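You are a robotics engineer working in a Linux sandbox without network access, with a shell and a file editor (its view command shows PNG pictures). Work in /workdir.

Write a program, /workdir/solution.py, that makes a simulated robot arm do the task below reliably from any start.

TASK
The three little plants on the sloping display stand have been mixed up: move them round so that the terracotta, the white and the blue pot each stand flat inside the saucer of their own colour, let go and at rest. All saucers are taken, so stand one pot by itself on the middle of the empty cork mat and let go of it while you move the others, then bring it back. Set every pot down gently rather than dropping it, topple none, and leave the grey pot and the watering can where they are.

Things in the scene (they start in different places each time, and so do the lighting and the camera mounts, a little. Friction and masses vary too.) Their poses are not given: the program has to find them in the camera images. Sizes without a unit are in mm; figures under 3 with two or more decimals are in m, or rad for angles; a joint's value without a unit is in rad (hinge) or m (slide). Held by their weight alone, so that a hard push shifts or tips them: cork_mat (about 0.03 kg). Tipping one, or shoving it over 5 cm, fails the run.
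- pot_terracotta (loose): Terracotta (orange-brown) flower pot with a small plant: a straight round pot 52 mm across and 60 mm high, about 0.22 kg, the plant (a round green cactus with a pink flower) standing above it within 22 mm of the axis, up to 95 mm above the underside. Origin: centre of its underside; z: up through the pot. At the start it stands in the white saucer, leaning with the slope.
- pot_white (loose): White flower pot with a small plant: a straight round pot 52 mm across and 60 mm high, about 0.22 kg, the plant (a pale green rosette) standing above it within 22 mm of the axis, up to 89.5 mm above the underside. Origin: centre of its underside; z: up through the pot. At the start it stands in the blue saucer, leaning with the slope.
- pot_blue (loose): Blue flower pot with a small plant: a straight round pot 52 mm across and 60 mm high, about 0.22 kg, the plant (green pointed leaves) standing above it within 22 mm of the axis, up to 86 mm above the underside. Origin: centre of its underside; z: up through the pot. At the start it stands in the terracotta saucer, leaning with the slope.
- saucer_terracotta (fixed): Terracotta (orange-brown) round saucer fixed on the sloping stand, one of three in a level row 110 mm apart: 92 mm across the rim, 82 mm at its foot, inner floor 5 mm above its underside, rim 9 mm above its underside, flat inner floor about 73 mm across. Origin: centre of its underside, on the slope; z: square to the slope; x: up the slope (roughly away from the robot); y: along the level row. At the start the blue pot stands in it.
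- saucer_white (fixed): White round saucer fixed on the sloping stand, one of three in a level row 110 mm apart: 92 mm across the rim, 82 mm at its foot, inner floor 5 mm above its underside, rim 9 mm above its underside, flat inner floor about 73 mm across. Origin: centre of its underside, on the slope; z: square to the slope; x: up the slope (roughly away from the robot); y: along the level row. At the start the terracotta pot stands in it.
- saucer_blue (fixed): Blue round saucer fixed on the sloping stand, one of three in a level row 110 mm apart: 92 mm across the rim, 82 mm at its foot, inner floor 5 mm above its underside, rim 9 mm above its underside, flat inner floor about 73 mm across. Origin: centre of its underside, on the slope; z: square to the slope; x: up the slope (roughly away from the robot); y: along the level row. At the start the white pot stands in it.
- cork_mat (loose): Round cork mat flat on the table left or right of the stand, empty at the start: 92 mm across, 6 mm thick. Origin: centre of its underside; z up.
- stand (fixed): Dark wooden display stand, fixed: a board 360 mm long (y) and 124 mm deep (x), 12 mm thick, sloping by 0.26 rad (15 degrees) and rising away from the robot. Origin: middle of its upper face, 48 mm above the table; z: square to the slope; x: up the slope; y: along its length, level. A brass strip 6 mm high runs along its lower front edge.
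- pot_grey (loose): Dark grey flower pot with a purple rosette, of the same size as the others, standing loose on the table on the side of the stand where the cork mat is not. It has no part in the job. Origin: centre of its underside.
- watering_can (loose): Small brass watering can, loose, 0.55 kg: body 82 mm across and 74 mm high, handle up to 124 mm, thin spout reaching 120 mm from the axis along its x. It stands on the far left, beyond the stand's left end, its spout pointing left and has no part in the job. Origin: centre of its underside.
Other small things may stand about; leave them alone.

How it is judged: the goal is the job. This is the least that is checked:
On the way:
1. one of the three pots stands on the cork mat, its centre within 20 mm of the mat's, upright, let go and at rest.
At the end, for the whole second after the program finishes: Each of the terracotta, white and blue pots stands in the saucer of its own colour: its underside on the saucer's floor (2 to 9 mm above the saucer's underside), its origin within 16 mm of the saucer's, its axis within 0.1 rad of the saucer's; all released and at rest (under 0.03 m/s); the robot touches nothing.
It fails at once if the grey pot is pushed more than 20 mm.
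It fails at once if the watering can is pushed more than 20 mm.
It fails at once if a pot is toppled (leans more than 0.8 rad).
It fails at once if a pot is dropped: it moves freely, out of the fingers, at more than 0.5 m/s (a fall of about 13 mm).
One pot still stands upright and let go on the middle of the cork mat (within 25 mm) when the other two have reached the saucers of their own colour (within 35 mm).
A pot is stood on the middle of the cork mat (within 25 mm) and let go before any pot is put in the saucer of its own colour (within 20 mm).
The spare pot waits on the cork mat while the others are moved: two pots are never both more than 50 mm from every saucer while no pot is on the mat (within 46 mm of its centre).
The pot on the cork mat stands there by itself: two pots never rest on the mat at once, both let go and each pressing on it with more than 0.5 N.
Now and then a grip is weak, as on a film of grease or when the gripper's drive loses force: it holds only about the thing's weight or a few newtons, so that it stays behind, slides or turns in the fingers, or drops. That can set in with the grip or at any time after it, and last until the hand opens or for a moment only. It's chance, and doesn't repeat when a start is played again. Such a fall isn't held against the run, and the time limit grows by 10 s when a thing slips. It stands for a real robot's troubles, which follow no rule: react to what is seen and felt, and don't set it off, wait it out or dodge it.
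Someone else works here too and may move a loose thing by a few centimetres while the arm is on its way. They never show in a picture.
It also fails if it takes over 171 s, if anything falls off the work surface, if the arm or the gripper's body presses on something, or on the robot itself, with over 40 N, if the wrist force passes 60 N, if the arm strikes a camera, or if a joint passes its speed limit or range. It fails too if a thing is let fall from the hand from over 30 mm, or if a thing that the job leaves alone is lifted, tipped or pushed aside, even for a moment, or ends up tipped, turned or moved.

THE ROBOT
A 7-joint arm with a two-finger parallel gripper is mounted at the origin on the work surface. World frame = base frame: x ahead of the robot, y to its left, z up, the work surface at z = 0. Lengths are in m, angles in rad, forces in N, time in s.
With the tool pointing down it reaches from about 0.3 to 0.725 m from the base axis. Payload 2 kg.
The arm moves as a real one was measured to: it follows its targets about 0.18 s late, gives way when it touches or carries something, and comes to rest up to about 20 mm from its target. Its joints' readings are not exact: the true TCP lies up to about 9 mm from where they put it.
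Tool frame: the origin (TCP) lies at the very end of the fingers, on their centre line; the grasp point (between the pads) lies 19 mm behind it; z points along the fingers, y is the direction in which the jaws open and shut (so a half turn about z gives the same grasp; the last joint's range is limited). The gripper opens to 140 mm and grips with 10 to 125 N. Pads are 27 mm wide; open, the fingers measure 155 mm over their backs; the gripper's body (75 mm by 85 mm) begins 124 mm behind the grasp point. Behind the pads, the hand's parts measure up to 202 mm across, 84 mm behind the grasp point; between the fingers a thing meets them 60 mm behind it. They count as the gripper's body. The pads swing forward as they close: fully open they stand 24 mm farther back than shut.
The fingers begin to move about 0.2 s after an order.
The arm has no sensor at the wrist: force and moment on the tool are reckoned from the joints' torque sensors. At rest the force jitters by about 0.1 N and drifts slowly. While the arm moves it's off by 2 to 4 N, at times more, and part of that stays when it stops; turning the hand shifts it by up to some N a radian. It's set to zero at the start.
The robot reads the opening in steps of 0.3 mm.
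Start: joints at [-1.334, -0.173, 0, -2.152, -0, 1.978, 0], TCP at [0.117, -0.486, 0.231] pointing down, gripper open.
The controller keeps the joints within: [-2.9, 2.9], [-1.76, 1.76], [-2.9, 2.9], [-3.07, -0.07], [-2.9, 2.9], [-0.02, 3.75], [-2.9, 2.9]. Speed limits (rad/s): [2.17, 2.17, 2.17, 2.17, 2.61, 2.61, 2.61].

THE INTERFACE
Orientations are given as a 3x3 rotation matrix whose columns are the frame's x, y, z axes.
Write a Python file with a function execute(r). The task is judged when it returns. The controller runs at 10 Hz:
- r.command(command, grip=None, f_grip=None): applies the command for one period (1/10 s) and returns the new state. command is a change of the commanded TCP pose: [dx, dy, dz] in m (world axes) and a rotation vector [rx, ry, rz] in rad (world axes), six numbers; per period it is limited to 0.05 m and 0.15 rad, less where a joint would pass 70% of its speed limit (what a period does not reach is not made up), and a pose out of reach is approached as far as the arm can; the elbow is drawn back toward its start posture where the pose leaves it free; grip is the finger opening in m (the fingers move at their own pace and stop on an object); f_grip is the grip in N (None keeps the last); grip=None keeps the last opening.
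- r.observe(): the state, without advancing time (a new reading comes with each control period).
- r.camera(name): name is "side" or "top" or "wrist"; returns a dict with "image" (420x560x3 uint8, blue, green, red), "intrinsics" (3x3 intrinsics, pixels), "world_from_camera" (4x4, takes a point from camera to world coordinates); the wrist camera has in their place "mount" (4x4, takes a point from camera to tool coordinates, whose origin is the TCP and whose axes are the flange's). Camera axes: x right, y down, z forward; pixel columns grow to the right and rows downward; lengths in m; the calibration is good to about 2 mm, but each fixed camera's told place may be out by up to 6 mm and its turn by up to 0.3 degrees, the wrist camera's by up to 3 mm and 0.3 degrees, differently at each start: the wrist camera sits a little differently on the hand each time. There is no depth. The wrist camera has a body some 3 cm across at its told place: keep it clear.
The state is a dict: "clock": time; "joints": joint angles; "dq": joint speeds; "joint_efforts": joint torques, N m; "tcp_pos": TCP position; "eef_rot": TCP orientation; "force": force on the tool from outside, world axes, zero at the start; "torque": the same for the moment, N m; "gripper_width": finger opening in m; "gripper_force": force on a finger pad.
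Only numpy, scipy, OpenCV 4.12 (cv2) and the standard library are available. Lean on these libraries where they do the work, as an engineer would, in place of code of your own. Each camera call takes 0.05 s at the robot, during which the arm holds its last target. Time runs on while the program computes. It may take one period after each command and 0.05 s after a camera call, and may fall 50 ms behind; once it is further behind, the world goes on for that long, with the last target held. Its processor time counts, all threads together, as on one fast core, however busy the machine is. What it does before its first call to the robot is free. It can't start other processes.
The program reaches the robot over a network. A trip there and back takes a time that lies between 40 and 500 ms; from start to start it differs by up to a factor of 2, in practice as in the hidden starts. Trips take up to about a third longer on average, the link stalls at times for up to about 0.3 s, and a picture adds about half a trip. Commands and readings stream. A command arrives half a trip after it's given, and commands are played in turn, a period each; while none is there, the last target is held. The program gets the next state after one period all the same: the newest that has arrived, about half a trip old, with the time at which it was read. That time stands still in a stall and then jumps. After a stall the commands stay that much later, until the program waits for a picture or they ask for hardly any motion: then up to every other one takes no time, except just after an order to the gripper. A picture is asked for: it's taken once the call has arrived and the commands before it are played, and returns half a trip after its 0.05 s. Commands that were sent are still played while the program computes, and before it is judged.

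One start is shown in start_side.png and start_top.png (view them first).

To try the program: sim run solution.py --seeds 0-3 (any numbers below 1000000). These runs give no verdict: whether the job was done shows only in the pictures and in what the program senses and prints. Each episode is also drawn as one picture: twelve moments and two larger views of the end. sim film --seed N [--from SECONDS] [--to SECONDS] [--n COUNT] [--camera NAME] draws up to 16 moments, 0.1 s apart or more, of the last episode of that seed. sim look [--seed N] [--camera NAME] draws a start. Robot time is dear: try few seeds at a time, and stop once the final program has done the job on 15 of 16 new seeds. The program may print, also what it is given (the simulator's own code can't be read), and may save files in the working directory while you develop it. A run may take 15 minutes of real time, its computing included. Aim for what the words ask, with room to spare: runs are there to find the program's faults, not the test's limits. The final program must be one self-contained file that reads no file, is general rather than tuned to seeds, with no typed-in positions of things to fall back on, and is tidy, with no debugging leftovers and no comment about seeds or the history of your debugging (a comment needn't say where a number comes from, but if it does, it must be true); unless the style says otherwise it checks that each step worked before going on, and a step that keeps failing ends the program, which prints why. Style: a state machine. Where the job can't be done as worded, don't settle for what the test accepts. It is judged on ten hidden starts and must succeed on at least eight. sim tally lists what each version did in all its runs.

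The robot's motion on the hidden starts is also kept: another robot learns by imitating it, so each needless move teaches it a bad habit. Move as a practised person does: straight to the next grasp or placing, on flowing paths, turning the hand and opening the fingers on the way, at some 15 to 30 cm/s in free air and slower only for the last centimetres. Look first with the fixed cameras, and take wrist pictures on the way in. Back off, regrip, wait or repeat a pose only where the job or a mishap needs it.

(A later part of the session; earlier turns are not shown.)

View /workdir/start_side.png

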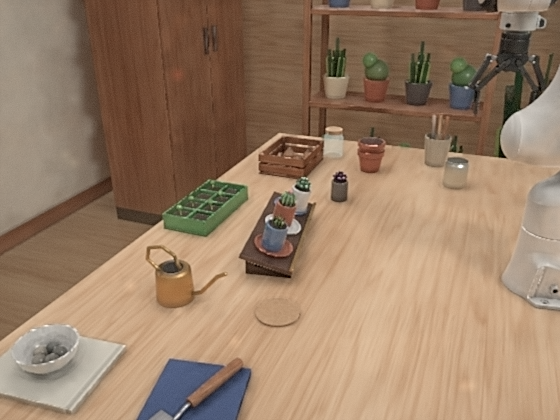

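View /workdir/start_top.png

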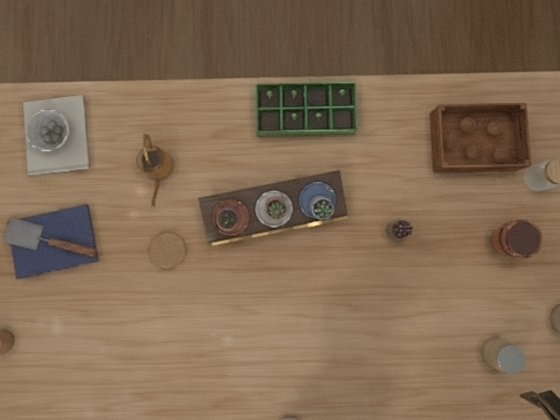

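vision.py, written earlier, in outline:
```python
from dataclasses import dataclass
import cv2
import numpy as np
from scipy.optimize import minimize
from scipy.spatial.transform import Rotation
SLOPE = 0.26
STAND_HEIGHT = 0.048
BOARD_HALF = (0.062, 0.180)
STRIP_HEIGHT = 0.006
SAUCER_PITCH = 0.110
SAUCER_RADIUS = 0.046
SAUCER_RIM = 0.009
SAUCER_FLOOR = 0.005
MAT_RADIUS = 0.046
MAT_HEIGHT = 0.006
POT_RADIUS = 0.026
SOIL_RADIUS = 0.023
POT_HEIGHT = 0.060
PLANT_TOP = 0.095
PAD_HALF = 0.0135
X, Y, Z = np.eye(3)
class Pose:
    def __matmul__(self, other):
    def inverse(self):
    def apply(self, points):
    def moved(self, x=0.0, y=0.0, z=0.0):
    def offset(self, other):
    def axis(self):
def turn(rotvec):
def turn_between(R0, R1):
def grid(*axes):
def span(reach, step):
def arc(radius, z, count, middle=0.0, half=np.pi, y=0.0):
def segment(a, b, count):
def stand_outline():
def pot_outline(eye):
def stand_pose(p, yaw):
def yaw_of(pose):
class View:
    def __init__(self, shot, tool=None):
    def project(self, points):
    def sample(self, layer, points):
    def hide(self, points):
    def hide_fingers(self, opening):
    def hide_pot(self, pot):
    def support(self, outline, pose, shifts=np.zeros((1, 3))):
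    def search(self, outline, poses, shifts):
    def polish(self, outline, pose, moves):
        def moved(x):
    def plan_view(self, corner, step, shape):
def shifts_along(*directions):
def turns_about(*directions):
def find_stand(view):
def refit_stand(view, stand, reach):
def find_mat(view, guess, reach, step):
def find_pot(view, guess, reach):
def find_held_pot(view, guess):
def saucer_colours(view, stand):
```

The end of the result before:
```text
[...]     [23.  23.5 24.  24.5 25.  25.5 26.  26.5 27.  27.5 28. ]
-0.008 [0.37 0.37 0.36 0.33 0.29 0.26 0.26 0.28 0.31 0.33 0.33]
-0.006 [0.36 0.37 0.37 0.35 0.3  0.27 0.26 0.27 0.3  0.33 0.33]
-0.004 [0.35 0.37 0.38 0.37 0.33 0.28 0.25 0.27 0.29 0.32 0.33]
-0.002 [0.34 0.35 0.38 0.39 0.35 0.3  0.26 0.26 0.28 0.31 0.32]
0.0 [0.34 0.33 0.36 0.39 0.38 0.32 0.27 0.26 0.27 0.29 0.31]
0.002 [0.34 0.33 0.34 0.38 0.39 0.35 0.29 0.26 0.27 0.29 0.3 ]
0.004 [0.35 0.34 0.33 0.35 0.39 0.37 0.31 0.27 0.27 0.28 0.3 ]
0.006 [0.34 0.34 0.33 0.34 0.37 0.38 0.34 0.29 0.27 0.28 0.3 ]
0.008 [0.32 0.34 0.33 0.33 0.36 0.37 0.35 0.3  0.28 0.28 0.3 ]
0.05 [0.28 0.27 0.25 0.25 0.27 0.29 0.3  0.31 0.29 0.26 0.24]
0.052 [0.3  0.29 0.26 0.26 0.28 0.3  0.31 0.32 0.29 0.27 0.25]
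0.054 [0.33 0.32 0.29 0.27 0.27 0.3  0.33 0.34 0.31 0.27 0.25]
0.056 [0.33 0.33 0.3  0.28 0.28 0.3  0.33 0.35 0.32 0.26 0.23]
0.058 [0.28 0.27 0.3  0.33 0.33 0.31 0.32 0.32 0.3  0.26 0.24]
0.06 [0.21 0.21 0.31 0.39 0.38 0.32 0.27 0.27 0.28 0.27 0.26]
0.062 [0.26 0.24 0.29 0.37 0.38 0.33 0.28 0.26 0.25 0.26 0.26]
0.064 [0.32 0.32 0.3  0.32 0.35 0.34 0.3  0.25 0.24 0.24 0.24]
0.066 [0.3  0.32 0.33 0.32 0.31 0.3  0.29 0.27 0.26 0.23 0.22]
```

```bash
cd /workdir; cat > t4.py <<'E'
from vision import *
import pickle,glob
np.set_printoptions(precision=3,suppress=True,linewidth=200)
A=[0,0,0,.0825,-.0825,0,.088];D=[.333,0,.316,0,.384,0,0];AL=np.array([0,-1,1,1,-1,1,1])*np.pi/2
def fk(q,L=.107):
    T=Pose(np.zeros(3),np.eye(3));F=[]
    for a,d,al,t in zip(A,D,AL,q):
        Rx=turn(al*X);T=T@Pose(a*X+d*Rx[:,2],Rx@turn(t*Z));F.append(T)
    T=T.moved(z=L)
    return T,np.array([np.r_[np.cross(f.axis,T.p-f.p),f.axis] for f in F]).T
def load(fn,L):
    log=pickle.load(open(fn,'rb'));s=log[0][3];c=Pose(s['tcp_pos'],s['eef_rot']);q=s['joints'].copy();q0=q.copy();out=[]
    for k,a,g,s in log[1:]:
        if k=='cmd':
            c=Pose(c.p+a[:3],turn(a[3:])@c.R)
            for it in range(3):
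                T,J=fk(q,L);P=np.linalg.pinv(J);q=q+P@np.r_[c.p-T.p,turn_between(T.R,c.R)]+(np.eye(7)-P@J)@(s['joints']-q)*.3
        out.append((k,s['clock'],q.copy(),s['joints'],s['dq'],c,s))
    return out
if __name__=='__main__':
    fn=sorted(glob.glob('d/r*'))[0];log=pickle.load(open(fn,'rb'))
    for e in log[::80]:
        s=e[3];T,J=fk(s['joints']);print(T.offset(Pose(s['tcp_pos'],0)),turn_between(T.R,s['eef_rot']))
    L=.107+T.offset(Pose(s['tcp_pos'],0))[2];print(L)
    o=load(fn,L)
    for i in range(0,230):
        k,t,qc,q,dq,c,s=o[i];print(k,round(t,2),((o[max(i-4,0)][2]-q)*1e3).round(0),(dq*100).round(0),s['force'].round(1))
E
python3 t4.py
```

```text
[ 0.    -0.     0.244] [ 0. -0.  0.]
[ 0.    -0.     0.244] [ 0. -0.  0.]
[ 0.    -0.     0.244] [0. 0. 0.]
[-0.    -0.     0.244] [0. 0. 0.]
[ 0.    -0.     0.244] [ 0. -0.  0.]
[ 0.    -0.     0.244] [ 0. -0.  0.]
0.350866
cam 0.28 [ 0. -0. -0.  0.  0.  0. -0.] [-0.  0. -0.  0. -0.  0.  0.] [-0.2 -0.   0. ]
cmd 0.5 [ 0. -0.  0.  0.  0.  0. -0.] [ 0.  0.  0.  0. -0. -0.  0.] [-0.1 -0.1  0. ]
cmd 0.6 [-0.  0.  0.  0.  0. -0.  0.] [-0.  0.  0.  0.  0.  0.  0.] [-0.2 -0.1  0.1]
cmd 0.71 [0. 0. 0. 0. 0. 0. 0.] [-0.  0. -0.  0.  0.  0.  0.] [-0.1 -0.2  0. ]
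cmd 0.8 [ 0.  0. -0. -0.  0. -0. -0.] [-0.  0. -0.  0. -0.  0.  0.] [-0.1 -0.2 -0. ]
cmd 0.9 [ 0. -0.  0. -0.  0.  0. -0.] [-0.  0. -0. -0.  0. -0.  0.] [-0.1 -0.4 -0.6]
cmd 0.99 [ 1. -2.  1. -2.  0.  1. -1.] [-0.  0.  0. -0. -0.  0. -0.] [ 0.2 -0.4 -0.7]
cmd 1.1 [ 2. -5.  2. -6.  2.  3. -4.] [ 2.  0.  0. -2.  0. -0. -0.] [-0.7 -0.9 -0.4]
cmd 1.2 [  3. -12.   3. -12.   4.   6.  -9.] [ 4.  0.  2. -3. -0. -0. -0.] [-2.4 -2.1 -1.4]
cmd 1.3 [  3. -23.   4. -22.   7.  12. -16.] [ 7. -1.  4. -5. -0.  0. -0.] [-1.3 -0.8 -1.2]
cmd 1.41 [  2. -33.   4. -31.  11.  17. -23.] [ 10.  -7.   6. -12.  -0.   5.  -6.] [-0.9 -1.7 -2. ]
cmd 1.51 [  2. -42.   4. -38.  16.  20. -28.] [ 13. -13.   8. -19.   3.   8. -10.] [-2.2 -3.4 -0.8]
cmd 1.6 [  3. -48.   5. -45.  19.  22. -32.] [ 16. -19.   9. -24.   8.  10. -15.] [-1.9 -3.2 -1.3]
cmd 1.7 [  5. -51.   5. -49.  20.  24. -34.] [ 20. -23.  10. -29.  10.  12. -18.] [-2.6 -2.2 -1. ]
cmd 1.8 [  7. -53.   4. -52.  20.  26. -36.] [ 24. -26.  12. -32.  12.  14. -20.] [-1.7 -3.1 -1.6]
cmd 1.89 [ 11. -56.   5. -56.  21.  28. -40.] [ 27. -27.  13. -34.  14.  16. -22.] [-2.1 -1.9 -1.5]
cmd 1.98 [ 15. -58.   6. -59.  23.  30. -43.] [ 31. -27.  14. -34.  16.  18. -23.] [-0.9 -1.4 -2. ]
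cmd 2.11 [  7. -51.   3. -49.  20.  26. -40.] [ 37. -25.  15. -34.  17.  20. -24.] [-2.7 -2.4 -0.7]
cmd 2.21 [  7. -49.   5. -47.  21.  25. -41.] [ 40. -23.  16. -32.  18.  22. -24.] [-1.9 -1.8 -2.1]
cmd 2.3 [  9. -48.   8. -46.  24.  26. -45.] [ 43. -19.  17. -29.  19.  23. -24.] [-2.4 -1.6 -1.3]
cmd 2.4 [  7. -44.  11. -42.  26.  26. -48.] [ 46. -14.  17. -25.  18.  25. -23.] [-1.4 -2.8 -2.2]
cmd 2.5 [  4. -39.  14. -37.  28.  25. -50.] [ 47.  -9.  17. -20.  17.  27. -23.] [-1.8 -0.6 -0.7]
cmd 2.59 [  5. -34.  19. -33.  31.  26. -54.] [ 48.  -3.  17. -15.  16.  28. -22.] [-2.6 -0.7 -2.2]
cmd 2.69 [  0. -27.  23. -26.  34.  25. -55.] [ 47.   0.  16. -12.  14.  29. -22.] [-2.1 -2.1 -2.6]
cmd 2.8 [ -8. -14.  25. -16.  34.  22. -55.] [ 45.   0.  15.  -9.  12.  27. -21.] [-3.  -2.6 -1.1]
cmd 2.89 [ -9.   2.  30.  -7.  36.  26. -58.] [ 43.   4.  14.  -4.   9.  27. -20.] [-2.1 -1.2 -2. ]
cmd 2.99 [-14.  16.  33.   3.  37.  26. -60.] [ 41.  12.  12.  -0.   6.  28. -19.] [-2.  -1.5 -0.2]
cmd 3.11 [-26.  23.  35.  14.  37.  16. -57.] [ 37.  18.   9.   0.   3.  30. -18.] [-1.3 -1.2 -2.1]
cmd 3.21 [-30.  29.  38.  26.  37.  10. -56.] [ 33.  21.   7.   3.   0.  27. -17.] [-2.  -1.7 -0.1]
cmd 3.3 [-32.  34.  41.  34.  36.   7. -56.] [ 30.  23.   5.   9.   0.  22. -16.] [-3.  -1.9 -1.8]
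cmd 3.39 [-33.  36.  43.  38.  34.   7. -55.] [ 26.  24.   3.  13.  -0.  17. -14.] [-3.3 -1.6 -1.4]
cmd 3.51 [-38.  31.  43.  35.  29.   3. -49.] [ 22.  22.   0.  14.  -0.  13. -13.] [-2.6 -1.6 -1.8]
cmd 3.6 [-36.  30.  41.  35.  24.   4. -46.] [ 19.  20.   0.  13.  -0.  10. -11.] [-2.8 -1.  -1.9]
cmd 3.69 [-34.  29.  39.  33.  19.   5. -43.] [15. 16.  0. 11. -0.  8. -8.] [-3.9 -2.  -2.3]
cmd 3.8 [-33.  24.  35.  30.  15.   3. -39.] [11. 12.  0.  8. -0.  6. -5.] [-3.2 -0.9 -1.8]
cmd 3.89 [-28.  22.  28.  28.  11.   3. -36.] [10.  9. -1.  6. -0.  4. -3.] [-2.9 -1.  -1.1]
cam 4.32 [-55.  13.  50.  21.   7.   1. -30.] [ 5. -0. -5. -0.  0. -0. -0.] [-4.  -1.3 -1.2]
cmd 4.42 [-49.  15.  46.  22.   5.   3. -29.] [ 1.  0. -2. -0.  0. -0. -0.] [-4.5 -1.6 -1. ]
cmd 4.52 [-43.  16.  41.  23.   3.   3. -27.] [ 0. -0. -0.  0. -0.  0. -0.] [-4.6 -1.6 -0.8]
cmd 4.62 [-38.  16.  36.  22.   1.   3. -26.] [ 0.  0. -0.  0. -0. -0.  0.] [-4.5 -1.5 -0.8]
cmd 4.72 [-39.  16.  37.  22.   1.   3. -25.] [ 4.  1. -4.  1. -2.  1. -2.] [-5.  -1.1 -0.9]
cmd 4.83 [-22.  20.  20.  25.  -5.   3. -23.] [ 7.  5. -7.  5. -5.  3. -1.] [-5.1  0.9 -0.7]
cmd 4.92 [-21.  26.  18.  30.  -7.   4. -23.] [ 7. 12. -7.  9. -6.  6. -0.] [-4.4 -0.6 -1.8]
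cmd 5.03 [-27.  30.  24.  32.  -7.   2. -23.] [ 7. 21. -6. 11. -7. 12. -0.] [-3.  -0.4 -1.6]
cmd 5.12 [-32.  36.  29.  36.  -9.   3. -22.] [ 7. 27. -6.  9. -6. 20.  0.] [-2.9 -0.5 -0.2]
cmd 5.21 [-32.  42.  31.  35. -12.  10. -19.] [ 7. 31. -5.  6. -5. 25. -0.] [-3.6  0.1 -0.3]
cmd 5.33 [-34.  33.  33.  31. -13.   5. -16.] [ 8. 35. -5.  2. -5. 32.  0.] [-2.8 -0.8 -0.5]
cmd 5.42 [-31.  34.  31.  31. -16.   9. -12.] [ 8. 36. -4.  2. -4. 32. -0.] [-2.4 -0.5 -0.3]
cmd 5.53 [-30.  29.  29.  30. -19.   5.  -8.] [ 7. 34. -5.  3. -4. 28.  0.] [-2.7 -0.2 -0.5]
cmd 5.63 [-29.  26.  28.  30. -22.   4.  -5.] [ 7. 30. -5.  5. -3. 22. -0.] [-2.3 -1.3 -1.3]
cmd 5.72 [-25.  26.  24.  29. -24.   6.  -2.] [ 6. 24. -5.  5. -2. 16. -0.] [-1.1  0.2 -0.5]
cmd 5.83 [-24.  19.  23.  26. -25.   5.   0.] [ 6. 15. -5.  4. -1.  9. -0.] [-1.4 -0.5 -0.8]
cmd 5.92 [-23.  14.  21.  23. -25.   4.   1.] [ 5.  7. -5.  3. -1.  4.  0.] [-3.4 -0.2 -2.1]
cmd 6.03 [-22.  11.  21.  21. -25.   4.   2.] [ 5.  1. -5.  1. -0.  0.  0.] [-3.   0.3 -1.3]
cmd 6.12 [-22.  11.  20.  20. -24.   4.   2.] [ 5.  0. -4.  1.  0.  0. -0.] [-3.2  0.9 -1.2]
cmd 6.23 [-21.  11.  20.  19. -24.   4.   1.] [ 4. -0. -4.  0. -0.  0. -0.] [-3.1  0.3 -0.6]
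cmd 6.33 [-20.  13.  19.  18. -21.   5.   1.] [ 4. -5. -5.  1. -2.  0. -2.] [-3.1 -0.8 -2.4]
cmd 6.42 [-19.  12.  18.  17. -20.   5.   0.] [ 4.  4. -4. -0.  1. -0.  0.] [-2.5 -0.5 -3.3]
cmd 6.53 [-18.  11.  17.  17. -20.   4.  -0.] [ 4.  0. -4.  0. -0. -0.  0.] [-3.9  0.3  0.8]
cmd 6.63 [-18.  11.  17.  17. -19.   4.  -1.] [ 4.  0. -4.  0. -0. -0.  0.] [-4.2  0.8  2. ]
cmd 6.72 [-16.  11.  15.  17. -18.   4.  -1.] [ 4. -0. -4.  0.  0.  0.  0.] [-4.8  0.9  2.5]
cmd 6.83 [-17.   9.  16.  17. -17.   2.  -2.] [ 3. -0. -3.  0.  0. -0. -0.] [-5.5  1.1  1.7]
cmd 6.93 [-17.  -5.  15.  15. -16. -11.  -3.] [ 3. -0. -4.  1. -0.  0. -0.] [-3.1  0.6 -3.7]
cmd 7.03 [-17. -30.  14.  12. -14. -33.  -5.] [  2. -10.  -5.   3.   0. -16.   0.] [-2.4 -0.9 -6. ]
cmd 7.13 [-18. -50.  14.   6. -12. -43.  -6.] [  1. -30.  -6.   6.   0. -40.  -0.] [-1.2 -0.6 -9.3]
cmd 7.23 [-17. -59.  13.   1. -11. -46.  -7.] [  0. -45.  -6.   8.  -0. -54.   0.] [-1.  -2.1 -7.9]
cmd 7.32 [-15. -65.  11.   1. -11. -53.  -7.] [ -0. -51.  -7.   8.  -2. -57.   0.] [-2.2 -0.4 -6.3]
cmd 7.42 [-15. -48.  11.   4. -10. -42.  -8.] [ -0. -46.  -9.   9.  -5. -55.   0.] [-2.  -0.  -6.4]
cmd 7.53 [-18. -26.  12.  12.  -9. -32. -15.] [ -0. -29. -15.  12.  -9. -48.  -1.] [-0.8  0.5 -3.9]
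cmd 7.62 [-27.  -6.  11.  28. -12. -39. -25.] [  0. -11. -16.  11.  -7. -29.  -7.] [-2.   1.1 -4.3]
cmd 7.72 [-39.  17.  10.  50. -16. -50. -35.] [ -4.   3. -18.  16. -12. -31. -13.] [-1.4  0.6 -4.6]
cmd 7.83 [-47.  42.   7.  77. -20. -59. -42.] [-13.  15. -21.  28. -16. -39. -22.] [-1.6  1.9 -4.4]
cmd 7.92 [-46.  61.   3.  99. -23. -67. -44.] [-20.  29. -22.  44. -18. -45. -28.] [-1.8  2.3 -3.2]
cmd 8.03 [-39.  72.  -1. 112. -25. -72. -41.] [-23.  41. -22.  57. -18. -47. -31.] [-2.1  1.3 -2.2]
cmd 8.12 [-30.  79.  -6. 123. -27. -77. -39.] [-22.  47. -20.  63. -17. -46. -29.] [-2.3  0.3 -3.8]
cmd 8.21 [-22.  79. -10. 124. -27. -78. -36.] [-20.  48. -16.  63. -15. -42. -26.] [-2.6  0.3 -4.7]
cmd 8.33 [ -8.  57.  -7.  96. -22. -60. -26.] [-15.  43. -10.  50. -10. -27. -18.] [-1.9 -1.2 -4.2]
cmd 8.43 [ -2.  48.  -8.  78. -20. -49. -23.] [-11.  36.  -6.  35.  -7. -12. -12.] [-2.7 -0.6 -3.4]
cmd 8.53 [  4.  32.  -8.  53. -17. -33. -19.] [-6. 27. -1. 15. -3.  0. -5.] [-2.2 -1.  -3.5]
cmd 8.62 [  7.  23.  -8.  32. -15. -11. -18.] [-2. 21.  0.  4. -1. -0. -2.] [-1.9 -1.  -2.7]
cmd 8.72 [  6.  13.  -7.  17. -14.   9. -18.] [ 0. 16. -0.  0. -0.  7. -0.] [-2.4  0.  -2.9]
cam 9.2 [  4. -16.  -6.   8. -13.  -3. -18.] [-0. -0.  0. -0.  0.  0. -0.] [-3.  -0.1 -3.3]
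cmd 9.38 [  2. -12.  -4.   3. -13.   6. -18.] [ 0. -0.  0.  0. -0.  0. -0.] [-3.5 -0.1 -3.2]
cmd 9.47 [  1. -12.  -2.   1. -13.   8. -18.] [-0. -0.  0.  0. -0. -0. -0.] [-3.5 -0.2 -3.2]
cmd 9.57 [ -0. -12.  -2.   1. -13.   8. -18.] [-0.  0. -0. -0.  0. -0.  0.] [-3.3 -0.2 -3. ]
cmd 9.67 [  0. -12.  -2.   1. -13.   7. -18.] [-1. -0.  1.  0. -1.  1. -0.] [-3.1  0.1 -3.1]
cmd 9.78 [  1. -19.  -4.  -9. -13.  11. -19.] [-2. -0.  2. -6. -1.  8. -1.] [-2.6  0.  -2.4]
cmd 9.88 [  4. -29.  -5. -21. -14.  13. -19.] [ -2.  -0.   2. -18.  -1.  19.  -1.] [-1.5 -1.1 -1.5]
cmd 9.97 [  6. -39.  -7. -35. -14.  17. -19.] [ -1.  -1.   3. -30.  -1.  29.  -0.] [-2.3 -1.9 -1.5]
cmd 10.07 [  8. -42.  -9. -40. -14.  19. -19.] [ -1.   0.   3. -37.  -0.  37.  -0.] [-2.  -0.6 -3.8]
cmd 10.16 [  8. -33.  -9. -37. -13.  25. -19.] [ -1.   0.   3. -37.  -0.  37.  -0.] [-0.7 -1.7 -2. ]
cmd 10.26 [  7. -17. -10. -25. -11.  28. -21.] [ -1.   5.   2. -31.  -0.  38.  -0.] [-1.9 -2.2 -3.2]
cmd 10.36 [  6.  -6. -10. -16. -10.  27. -21.] [ -2.  11.   2. -25.  -0.  37.  -1.] [-2.2 -1.5 -3.4]
cmd 10.47 [  7.  -6. -10.  -9.  -8.  20. -22.] [ -2.  15.   2. -17.  -0.  31.  -1.] [-2.  -2.  -3.1]
cmd 10.57 [  6.  -9.  -9.  -9.  -8.  19. -22.] [ -2.  13.   2. -11.   0.  22.  -1.] [-2.6 -0.4 -4.1]
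cmd 10.66 [  6. -13.  -9.  -8.  -7.  16. -22.] [-2.  9.  2. -5.  0. 12. -0.] [-1.1 -0.6 -4.4]
cmd 10.76 [  5. -15.  -8.  -5.  -7.  12. -22.] [-2.  4.  2. -0. -0.  4. -0.] [-1.8 -1.  -3.9]
cmd 10.88 [  5. -13.  -8.  -3.  -7.  11. -22.] [-2.  0.  1.  0.  0.  2. -0.] [-2.1 -0.9 -2.4]
cmd 10.96 [  4.  -8.  -7.   0.  -7.  12. -22.] [-2.  0.  2.  0. -0.  1. -0.] [-2.5 -0.2 -2.6]
cmd 11.07 [  4.  -4.  -7.   2.  -6.  12. -22.] [-2.  2.  2. -0. -0.  3. -0.] [-2.4 -0.4 -2.8]
cmd 11.16 [  4.  -2.  -7.   3.  -6.  13. -22.] [-2.  3.  2.  0. -0.  4. -0.] [-2.3 -0.5 -2.8]
cmd 11.28 [  4.  -2.  -7.   4.  -5.  11. -22.] [-2. -0.  2.  1. -2. -1. -1.] [-4.   1.5  5.8]
cmd 11.36 [  3.   2.  -6.   6.  -5.  14. -23.] [-1. -0.  1. -0.  0. -0.  0.] [-3.6 -0.1 -1. ]
cmd 11.47 [  3.   6.  -6.   7.  -5.  16. -23.] [-1.  0.  1. -0.  0.  0. -0.] [-3.7 -0.1 -1.1]
cmd 11.57 [  2.  10.  -6.   9.  -5.  18. -23.] [-1.  0.  1.  0. -0.  0.  0.] [-4.1  0.  -0.1]
cmd 11.67 [  2.  14.  -5.  11.  -5.  20. -23.] [-1. -0.  1.  0. -0.  0.  0.] [-4.2  0.1  0.4]
cmd 11.76 [  2.  13.  -5.  11.  -5.  18. -22.] [-1.  0.  1.  0. -0.  0. -0.] [-4.3  0.   0.6]
cmd 11.87 [  2.   8.  -5.  12.  -6.  11. -22.] [-1.  1.  1.  0.  0.  3.  0.] [-3.1 -0.1 -2. ]
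cmd 11.97 [  2.   6.  -5.  13.  -7.   7. -21.] [-1. -0.  1. -0. -0.  2.  0.] [-2.5  0.2 -1.5]
cmd 12.07 [  2.   6.  -5.  13.  -7.   6. -21.] [-1. -0.  1.  0.  0.  0. -0.] [-3.2 -0.  -1.8]
cmd 12.16 [  1.   6.  -5.  13.  -7.   6. -21.] [-1. -0.  1. -0. -0.  0.  0.] [-2.9  0.2 -2. ]
cmd 12.27 [  1.   6.  -5.  13.  -8.   6. -20.] [-1.  0.  1. -0.  0.  0.  0.] [-2.9  0.1 -1.9]
cmd 12.38 [  1.   6.  -4.  13.  -8.   6. -20.] [-1.  0.  1. -0. -0. -0.  0.] [-3.  -0.1 -1.8]
cmd 12.46 [  1.   3.  -4.  13.  -9.   2. -20.] [-1.  0.  1.  2. -0.  0.  0.] [-3.4  0.2 -2.7]
cmd 12.57 [  1. -12.  -5.  11. -10. -17. -19.] [-0. -4.  0.  7. -1. -2.  0.] [-1.7  1.2 -4.2]
cmd 12.68 [  2. -31.  -5.   9. -11. -38. -16.] [ -0. -20.   0.  15.  -1. -34.   0.] [-2.9 -1.3 -5.2]
cmd 12.77 [  2. -47.  -5.   9. -13. -53. -13.] [ -1. -34.   0.  21.  -1. -55.   0.] [-3.1 -0.8 -3.5]
cmd 12.88 [  2. -44.  -5.   8. -15. -49. -11.] [ -1. -44.   0.  25.  -1. -66.  -0.] [-2.5 -1.4 -4.8]
cmd 12.95 [  2. -43.  -4.  16. -16. -59.  -8.] [ -1. -43.   0.  24.  -0. -62.   0.] [-0.8 -0.9 -3.4]
cmd 13.07 [  3. -19.  -4.  14. -17. -39.  -7.] [ -1. -33.   1.  15.  -0. -41.  -0.] [-1.9 -1.  -1.7]
cmd 13.17 [  4.  -4.  -4.  13. -17. -28.  -4.] [ -0. -20.   2.   3.  -0. -17.  -0.] [-3.  -0.2 -0.8]
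cmd 13.27 [  6.  -1.  -4.   6. -16. -18.   1.] [ 0. -5.  5. -0. -0. -3. -0.] [-3.8 -1.8 -2.8]
cmd 13.38 [ 10. -11.  -6.  -9. -14. -10.  10.] [ 0.  0.  9. -4.  0. -0.  0.] [-0.8 -1.9 -2.6]
cmd 13.47 [ 17. -28.  -7. -26. -11.   1.  22.] [  0.  -3.  13. -10.   0.  -0.   5.] [-2.2 -2.7 -0.8]
cmd 13.57 [ 23. -44.  -9. -42.  -6.  14.  29.] [  6. -13.  13. -20.  -0.   4.  16.] [-1.9 -2.8 -2.7]
cmd 13.67 [ 25. -54.  -7. -54.   0.  23.  31.] [ 14. -22.  14. -30.  -0.  14.  25.] [-2.  -2.9 -1.2]
cmd 13.75 [ 24. -65.   0. -68.   8.  30.  36.] [ 18. -29.  16. -36.   3.  18.  30.] [-5.2 -3.5 -0.5]
cmd 13.86 [ 15. -65.   6. -69.  12.  32.  33.] [ 22. -34.  19. -42.   9.  22.  34.] [-2.4 -2.4 -3. ]
cmd 13.97 [  5. -63.  13. -66.  13.  31.  29.] [ 26. -36.  22. -45.  12.  25.  39.] [-2.4 -2.7 -2. ]
cmd 14.07 [ -2. -62.  20. -65.  16.  31.  28.] [ 28. -36.  24. -44.  12.  27.  43.] [-2.7 -2.4 -2.5]
cmd 14.18 [ -9. -57.  23. -58.  17.  29.  23.] [ 30. -33.  26. -41.  12.  28.  47.] [-1.9 -2.5 -1.2]
cmd 14.28 [-12. -54.  26. -54.  20.  27.  22.] [ 32. -30.  28. -37.  11.  29.  50.] [-2.7 -2.  -2.6]
cmd 14.38 [-15. -51.  30. -49.  22.  26.  21.] [ 32. -25.  28. -32.   9.  28.  52.] [-1.9 -3.1 -1.4]
cmd 14.47 [-17. -48.  36. -45.  25.  26.  23.] [ 31. -20.  28. -26.   6.  27.  53.] [-2.7 -0.8 -1. ]
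cmd 14.56 [-18. -45.  41. -40.  28.  26.  25.] [ 30. -15.  26. -21.   3.  25.  52.] [-2.8 -3.1 -2. ]
cmd 14.67 [-25. -39.  42. -33.  29.  22.  19.] [ 27.  -9.  24. -14.   0.  23.  50.] [-1.6  0.1 -2.1]
cmd 14.78 [-31. -35.  43. -27.  28.  19.  13.] [24. -4. 20. -9. -0. 20. 44.] [-2.5 -2.2 -2.1]
cmd 14.87 [-33. -32.  46. -24.  25.  18.  17.] [21. -1. 16. -5.  0. 17. 38.] [-2.6 -1.2 -2.1]
cmd 14.97 [-37. -30.  47. -20.  19.  16.  15.] [18.  0. 11. -3. -0. 13. 30.] [-3.7 -1.5 -1.4]
cmd 15.06 [-36. -27.  48. -18.  12.  17.  20.] [16.  0.  6. -2. -0.  9. 24.] [-2.9 -2.2 -1.4]
cmd 15.17 [-39. -25.  47. -16.   5.  15.  20.] [13. -0.  1. -1. -0.  6. 16.] [-1.5 -1.1 -1.6]
cam 15.58 [-59. -22.  55. -14.  12.  11.   1.] [ 4. -0. -5. -0. -2.  0.  1.] [-1.6 -2.7 -2.8]
cmd 15.69 [-52. -21.  53. -13.   8.  13.   8.] [ 1.  0. -2.  0. -0.  0. -0.] [-0.8 -2.  -2.1]
cmd 15.79 [-45. -20.  48. -13.   5.  14.  12.] [ 0.  0. -1. -0. -0.  0. -0.] [-0.1 -1.9 -1.9]
cmd 15.89 [-37. -19.  40. -13.   1.  14.  14.] [-0.  0. -0. -0. -0. -0.  0.] [-0.3 -2.1 -1.7]
cmd 15.97 [-38. -19.  41. -13.   2.  13.  12.] [ 3. -0. -3. -1. -2.  1.  7.] [-0.2 -2.5 -1.3]
cmd 16.08 [-24. -19.  29. -14.  -4.  14.  20.] [ 6.  0. -5. -3. -6.  4. 12.] [-1.  -2.2 -3. ]
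cmd 16.2 [-27. -14.  30. -12.  -3.  14.  19.] [ 6.  0. -5. -6. -7.  9. 12.] [-1.7 -1.4 -0.7]
cmd 16.29 [-33.  -4.  35.  -8.  -2.  18.  18.] [ 5.  3. -5. -8. -9. 15. 12.] [-2.6 -0.5  0.3]
cmd 16.38 [-39.  10.  41.  -4.  -2.  25.  18.] [  4.  11.  -5.  -9. -11.  23.  12.] [-2.8 -1.3  0.1]
cmd 16.49 [-44.  17.  46.   1.  -2.  23.  16.] [  3.  23.  -4.  -8. -15.  32.  14.] [-3.1 -0.8 -0.4]
cmd 16.59 [-44.  22.  46.   4.  -5.  24.  19.] [  3.  33.  -4.  -5. -18.  36.  16.] [-3.2  0.4 -1. ]
cmd 16.69 [-43.  24.  45.   5. -10.  25.  23.] [  3.  36.  -4.  -2. -18.  35.  15.] [-2.9 -1.3 -0.6]
cmd 16.79 [-41.  23.  43.   7. -15.  23.  26.] [  4.  36.  -6.   0. -18.  32.  14.] [-2.9 -0.2 -1.1]
cmd 16.89 [-38.  22.  39.  10. -20.  19.  30.] [  5.  32.  -7.  -0. -15.  27.  11.] [-2.4 -0.3 -0.4]
cmd 16.99 [-35.  19.  36.  14. -23.  13.  32.] [  6.  24.  -8.   0. -10.  20.   8.] [-1.2 -0.5 -0.6]
cmd 17.1 [-34.  14.  36.  18. -24.   7.  33.] [ 7. 14. -8. -0. -5. 11.  4.] [-1.5 -0.6 -0.1]
cmd 17.2 [-34.  12.  36.  21. -24.   3.  33.] [ 8.  6. -8.  1. -1.  3.  1.] [-1.3  0.4 -0.2]
cmd 17.3 [-35.  12.  37.  22. -24.   2.  33.] [ 8.  0. -8.  1.  0. -0.  0.] [-1.5 -0.2 -0.1]
cmd 17.38 [-35.  12.  36.  21. -24.   2.  33.] [ 8. -0. -7.  2. -0.  0.  0.] [-3.1  0.3  0.1]
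cmd 17.48 [-35.  12.  35.  19. -24.   2.  32.] [ 7.  0. -7.  1. -0. -0.  0.] [-2.9 -0.1 -1.1]
cmd 17.6 [-35.  13.  36.  19. -23.   2.  31.] [ 7. -5. -8.  1. -4.  1.  3.] [-2.  -1.5 -2. ]
cmd 17.69 [-33.  12.  34.  18. -23.   2.  31.] [ 7. -0. -7.  1.  2. -3.  1.] [-7.4 -0.4  7.4]
cmd 17.78 [-33.  12.  33.  18. -23.   2.  31.] [ 6.  0. -7. -0. -0. -0.  0.] [-3.3 -0.2 -0.2]
cmd 17.88 [-31.  12.  32.  18. -23.   2.  32.] [ 6.  0. -6. -0. -0.  0.  0.] [-2.8 -0.1 -1. ]
cmd 17.98 [-29.  12.  30.  18. -24.   2.  32.] [ 6. -0. -6.  0. -0.  0. -0.] [-2.6 -0.1 -1.5]
cmd 18.09 [-29.  10.  30.  18. -22.  -0.  31.] [ 6. -0. -6.  0.  0. -0. -0.] [-2.4 -0.2 -2. ]
cmd 18.18 [-27.  -5.  30.  16. -14. -14.  25.] [ 6.  0. -6.  0. -0.  0.  0.] [-2.  -0.6 -3.8]
cmd 18.28 [-25. -34.  30.  13.   2. -38.  13.] [  7.  -9.  -6.   3.   0. -15.   0.] [-1.  -1.1 -5.3]
cmd 18.4 [-24. -57.  29.   6.  21. -48.  -1.] [  8. -31.  -6.   7.   1. -42.   0.] [-1.4 -1.6 -8.9]
cmd 18.49 [-19. -74.  25.   2.  34. -58. -14.] [  9. -47.  -6.   8.   8. -56.   0.] [-1.6 -0.9 -6.9]
cmd 18.6 [-16. -68.  21.   0.  37. -50. -23.] [  9. -55.  -7.   8.   8. -60.   0.] [-1.   0.4 -5.7]
cmd 18.69 [-13. -60.  14.   3.  38. -49. -32.] [  8. -53.  -9.   5.   6. -53.   0.] [-2.2  0.4 -5.4]
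cmd 18.8 [-12. -39.   7.   6.  37. -37. -42.] [  3. -40. -14.  -0.   4. -35. -13.] [-0.6  1.5 -4.8]
cmd 18.9 [-13. -25.   2.   7.  35. -28. -48.] [  0. -23. -25.   0.   3. -20. -28.] [-2.   1.1 -4.7]
cmd 18.99 [-19. -18.  -2.   5.  34. -20. -55.] [ -1.  -7. -37.  -0.   2.  -6. -40.] [-3.   2.3 -5. ]
cmd 19.1 [-24. -18.   2.   2.  33. -18. -55.] [-10.  -0. -41.  -1.   3.  -1. -53.] [-2.3  2.2 -4.2]
cmd 19.18 [-25. -16.  -8.   5.  31. -17. -66.] [-17.   0. -43.   0.   4.  -0. -61.] [-1.9  1.2 -4.3]
cmd 19.28 [-20.  -8. -11.  12.  29. -18. -63.] [-20.   0. -43.   0.   5.  -0. -65.] [-1.5  0.7 -4.2]
cmd 19.38 [-13.   3. -19.  25.  27. -20. -64.] [-21.   1. -41.   0.   7.  -0. -64.] [-2.  -0.6 -4.4]
cmd 19.49 [  1.  13. -18.  37.  23. -23. -47.] [-18.   7. -34.   6.   8.   0. -56.] [-2.1 -0.5 -4.2]
cmd 19.58 [  8.  22. -22.  45.  21. -21. -45.] [-14.  12. -26.  10.  10.   0. -47.] [-1.7 -0.6 -3.5]
cmd 19.69 [ 14.  28. -21.  42.  20.  -8. -36.] [-10.  19. -16.   9.  12.   1. -34.] [-1.3  1.1 -2.3]
cmd 19.79 [ 18.  35. -20.  37.  19.   9. -33.] [ -5.  27.  -7.   2.  14.  21. -23.] [-3.2 -0.7 -3.1]
cmd 19.89 [ 20.  38. -20.  32.  20.  17. -31.] [ -1.  35.   0.   0.  14.  33. -14.] [-1.4 -0.4 -2. ]
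cmd 19.98 [ 20.  37. -19.  26.  22.  24. -31.] [  0.  39.   0.  -0.  14.  36. -11.] [-2.2 -0.1 -1.5]
cam 20.4 [ 20. -35. -25.  23.   3. -30. -19.] [ 0.  1.  2. -0.  1.  1.  0.] [-2.9  0.1 -3.8]
cmd 20.51 [ 18. -14. -22.  20.  13.  -9. -26.] [-0.  0.  0.  2.  0. -0. -0.] [-2.8 -0.1 -4.4]
cmd 20.6 [ 16.  -6. -18.  18.  18.  -0. -30.] [-1.  0.  0.  1.  0. -0. -0.] [-2.4 -0.5 -4.5]
cmd 20.71 [ 14.  -5. -15.  17.  19.   1. -30.] [-0. -0.  0.  0. -0. -0. -0.] [-2.9 -0.5 -4.1]
cmd 20.82 [ 14.  -5. -16.  17.  17.   1. -27.] [-2.  0.  2.  0.  6.  0. -8.] [-3.2 -0.5 -4.7]
cmd 20.91 [ 11.   1. -13.  22.  21.   3. -33.] [ -3.  -0.   3.   0.   9.   3. -12.] [-2.  -0.5 -5. ]
cmd 21.01 [ 13.   7. -15.  23.  21.   7. -33.] [ -4.   2.   3.   0.  10.   6. -13.] [-2.5  0.1 -5. ]
cmd 21.11 [ 17.  12. -18.  20.  21.  12. -33.] [ -4.   8.   4.  -0.  11.  10. -13.] [-3.8 -0.  -3.6]
cmd 21.22 [ 20.  13. -21.  17.  21.  15. -32.] [ -4.  14.   4.  -0.  11.  14. -12.] [-3.6 -0.6 -1.9]
cmd 21.31 [ 22.  14. -22.  16.  22.  17. -33.] [ -3.  18.   5.   0.  12.  17. -12.] [-1.8 -0.3 -2.2]
cmd 21.41 [ 21.  15. -21.  19.  25.  16. -35.] [-3. 18.  5.  0. 10. 17. -9.] [-1.1 -1.8 -3. ]
cmd 21.51 [ 20.  11. -20.  21.  26.  11. -35.] [-4. 15.  6.  0.  6. 13. -6.] [-1.6 -0.5 -2.8]
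cmd 21.61 [ 19.   6. -20.  22.  25.   7. -35.] [-4.  9.  5.  0.  2.  7. -3.] [-3.2 -1.2 -3.3]
cmd 21.7 [ 18.   4. -20.  23.  25.   5. -35.] [-5.  4.  5.  0.  1.  3. -2.] [-1.9 -0.6 -2.6]
cmd 21.82 [ 20.   5. -21.  22.  25.   5. -34.] [-5.  2.  5.  0.  1.  2. -1.] [-1.6 -0.1 -1.4]
cmd 21.91 [ 20.   7. -20.  23.  26.   7. -35.] [-4.  2.  4. -0.  2.  2. -2.] [-1.9 -0.1 -1.6]
cmd 22.02 [ 20.  10. -20.  24.  26.   7. -35.] [-4.  3.  5.  0.  2.  3. -2.] [-2.1  0.1 -2.4]
cmd 22.1 [ 18.  12. -19.  25.  27.   8. -35.] [-4. -0.  4.  1.  1. -1. -1.] [-7.2  0.6  3.9]
cmd 22.21 [ 18.  16. -18.  26.  28.  11. -36.] [-4.  0.  4. -0.  2.  0. -2.] [-4.3 -0.6 -0.3]
cmd 22.31 [ 18.  20. -17.  27.  29.  14. -36.] [-4. -0.  4.  0.  2.  0. -1.] [-4.7 -0.3  0.8]
cmd 22.42 [ 17.  25. -16.  28.  29.  18. -37.] [-4.  0.  4.  0.  1. -0. -1.] [-5.8 -0.1  2. ]
cmd 22.51 [ 17.  29. -15.  29.  30.  21. -37.] [-4.  0.  4. -0.  0.  0.  0.] [-6.  -0.   2.1]
cmd 22.61 [ 16.  26. -14.  29.  29.  19. -36.] [-4. -0.  3.  0.  0. -0.  0.] [-5.9 -0.1  1.4]
cmd 22.72 [ 16.  19. -15.  27.  25.  11. -33.] [-3.  1.  4.  2. -0.  6. -0.] [-3.  -0.2 -0.8]
cmd 22.79 [ 14.  16. -14.  25.  23.   6. -32.] [-3.  0.  4.  3. -0.  2. -0.] [-2.6  0.7 -2.2]
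cmd 22.92 [ 14.  16. -14.  21.  23.   6. -32.] [-3.  0.  3.  2.  0. -0.  0.] [-2.6  0.1 -2.2]
cmd 23.01 [ 13.  16. -14.  21.  22.   6. -31.] [-3.  0.  3.  0. -0.  0.  0.] [-1.8 -0.5 -2.2]
cmd 23.09 [ 12.  16. -13.  20.  22.   6. -31.] [-3.  0.  3.  0. -0. -0.  0.] [-1.7 -0.4 -2.3]
cmd 23.22 [ 12.  13. -13.  19.  21.   3. -30.] [-3. -0.  2.  2. -0.  0. -0.] [-1.4  0.5 -2.6]
cmd 23.31 [ 11.  -2. -13.  16.  13. -11. -24.] [-3. -1.  2.  5.  0.  0.  0.] [-1.5 -0.3 -3.4]
cmd 23.39 [  9. -27. -14.  11.  -2. -37. -12.] [ -3. -10.   1.   7.  -0. -14.   0.] [-2.9 -1.2 -5.2]
cmd 23.52 [  9. -42. -14.   3. -19. -43.   2.] [ -5. -31.   1.   9.  -5. -41.   0.] [-2.7 -0.3 -4.6]
cmd 23.62 [  7. -48. -12.  -1. -27. -45.  14.] [ -6. -42.   0.   9.  -9. -49.   0.] [-0. -0. -4.]
cmd 23.69 [  4. -52.  -8.   1. -33. -52.  24.] [ -6. -43.   1.   7.  -8. -46.   0.] [-3.  -0.1 -2.6]
cmd 23.82 [  5. -28.  -6.   3. -33. -35.  31.] [ -3. -34.   3.   0.  -5. -29.   2.] [-2.1 -0.6 -2. ]
cmd 23.9 [  5. -21.  -0.   1. -34. -28.  39.] [ -0. -22.   9.   0.  -6. -18.  14.] [-2.9 -2.2 -2. ]
cmd 24.01 [  9. -18.   1. -10. -32. -15.  43.] [-0. -8. 22. -2. -7. -4. 28.] [-2.5 -3.8 -1.1]
cmd 24.1 [ 16. -26.   3. -21. -33. -10.  51.] [ 4. -5. 29. -7. -8. -0. 39.] [-1.8 -2.5 -1.9]
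cmd 24.21 [ 16. -35.   3. -26. -31.  -5.  50.] [ 13.  -6.  29. -10.  -9.  -0.  47.] [-1.4 -2.1 -2. ]
cmd 24.32 [  9. -39.   4. -28. -28.  -2.  44.] [ 16.  -8.  27. -10.  -8.  -0.  46.] [-1.3 -0.9 -1.5]
cam 24.73 [-18. -21. -16. -12. -15.   1.  -9.] [ 0. -1.  0. -1. -0.  0.  0.] [-2.  -2.2 -2.2]
cmd 24.82 [-16. -25.   5. -16. -17.   2.  15.] [ 0.  0.  0. -0.  0.  0. -0.] [-1.7 -1.7 -2.5]
cmd 24.93 [-17. -27.  16. -17. -17.   2.  25.] [-0. -0. -0. -0.  0. -0.  0.] [-2.  -1.5 -2.4]
cmd 25.04 [-16. -27.  17. -17. -17.   2.  27.] [ 0.  0. -0. -0.  0. -0.  0.] [-1.8 -1.  -2.2]
```

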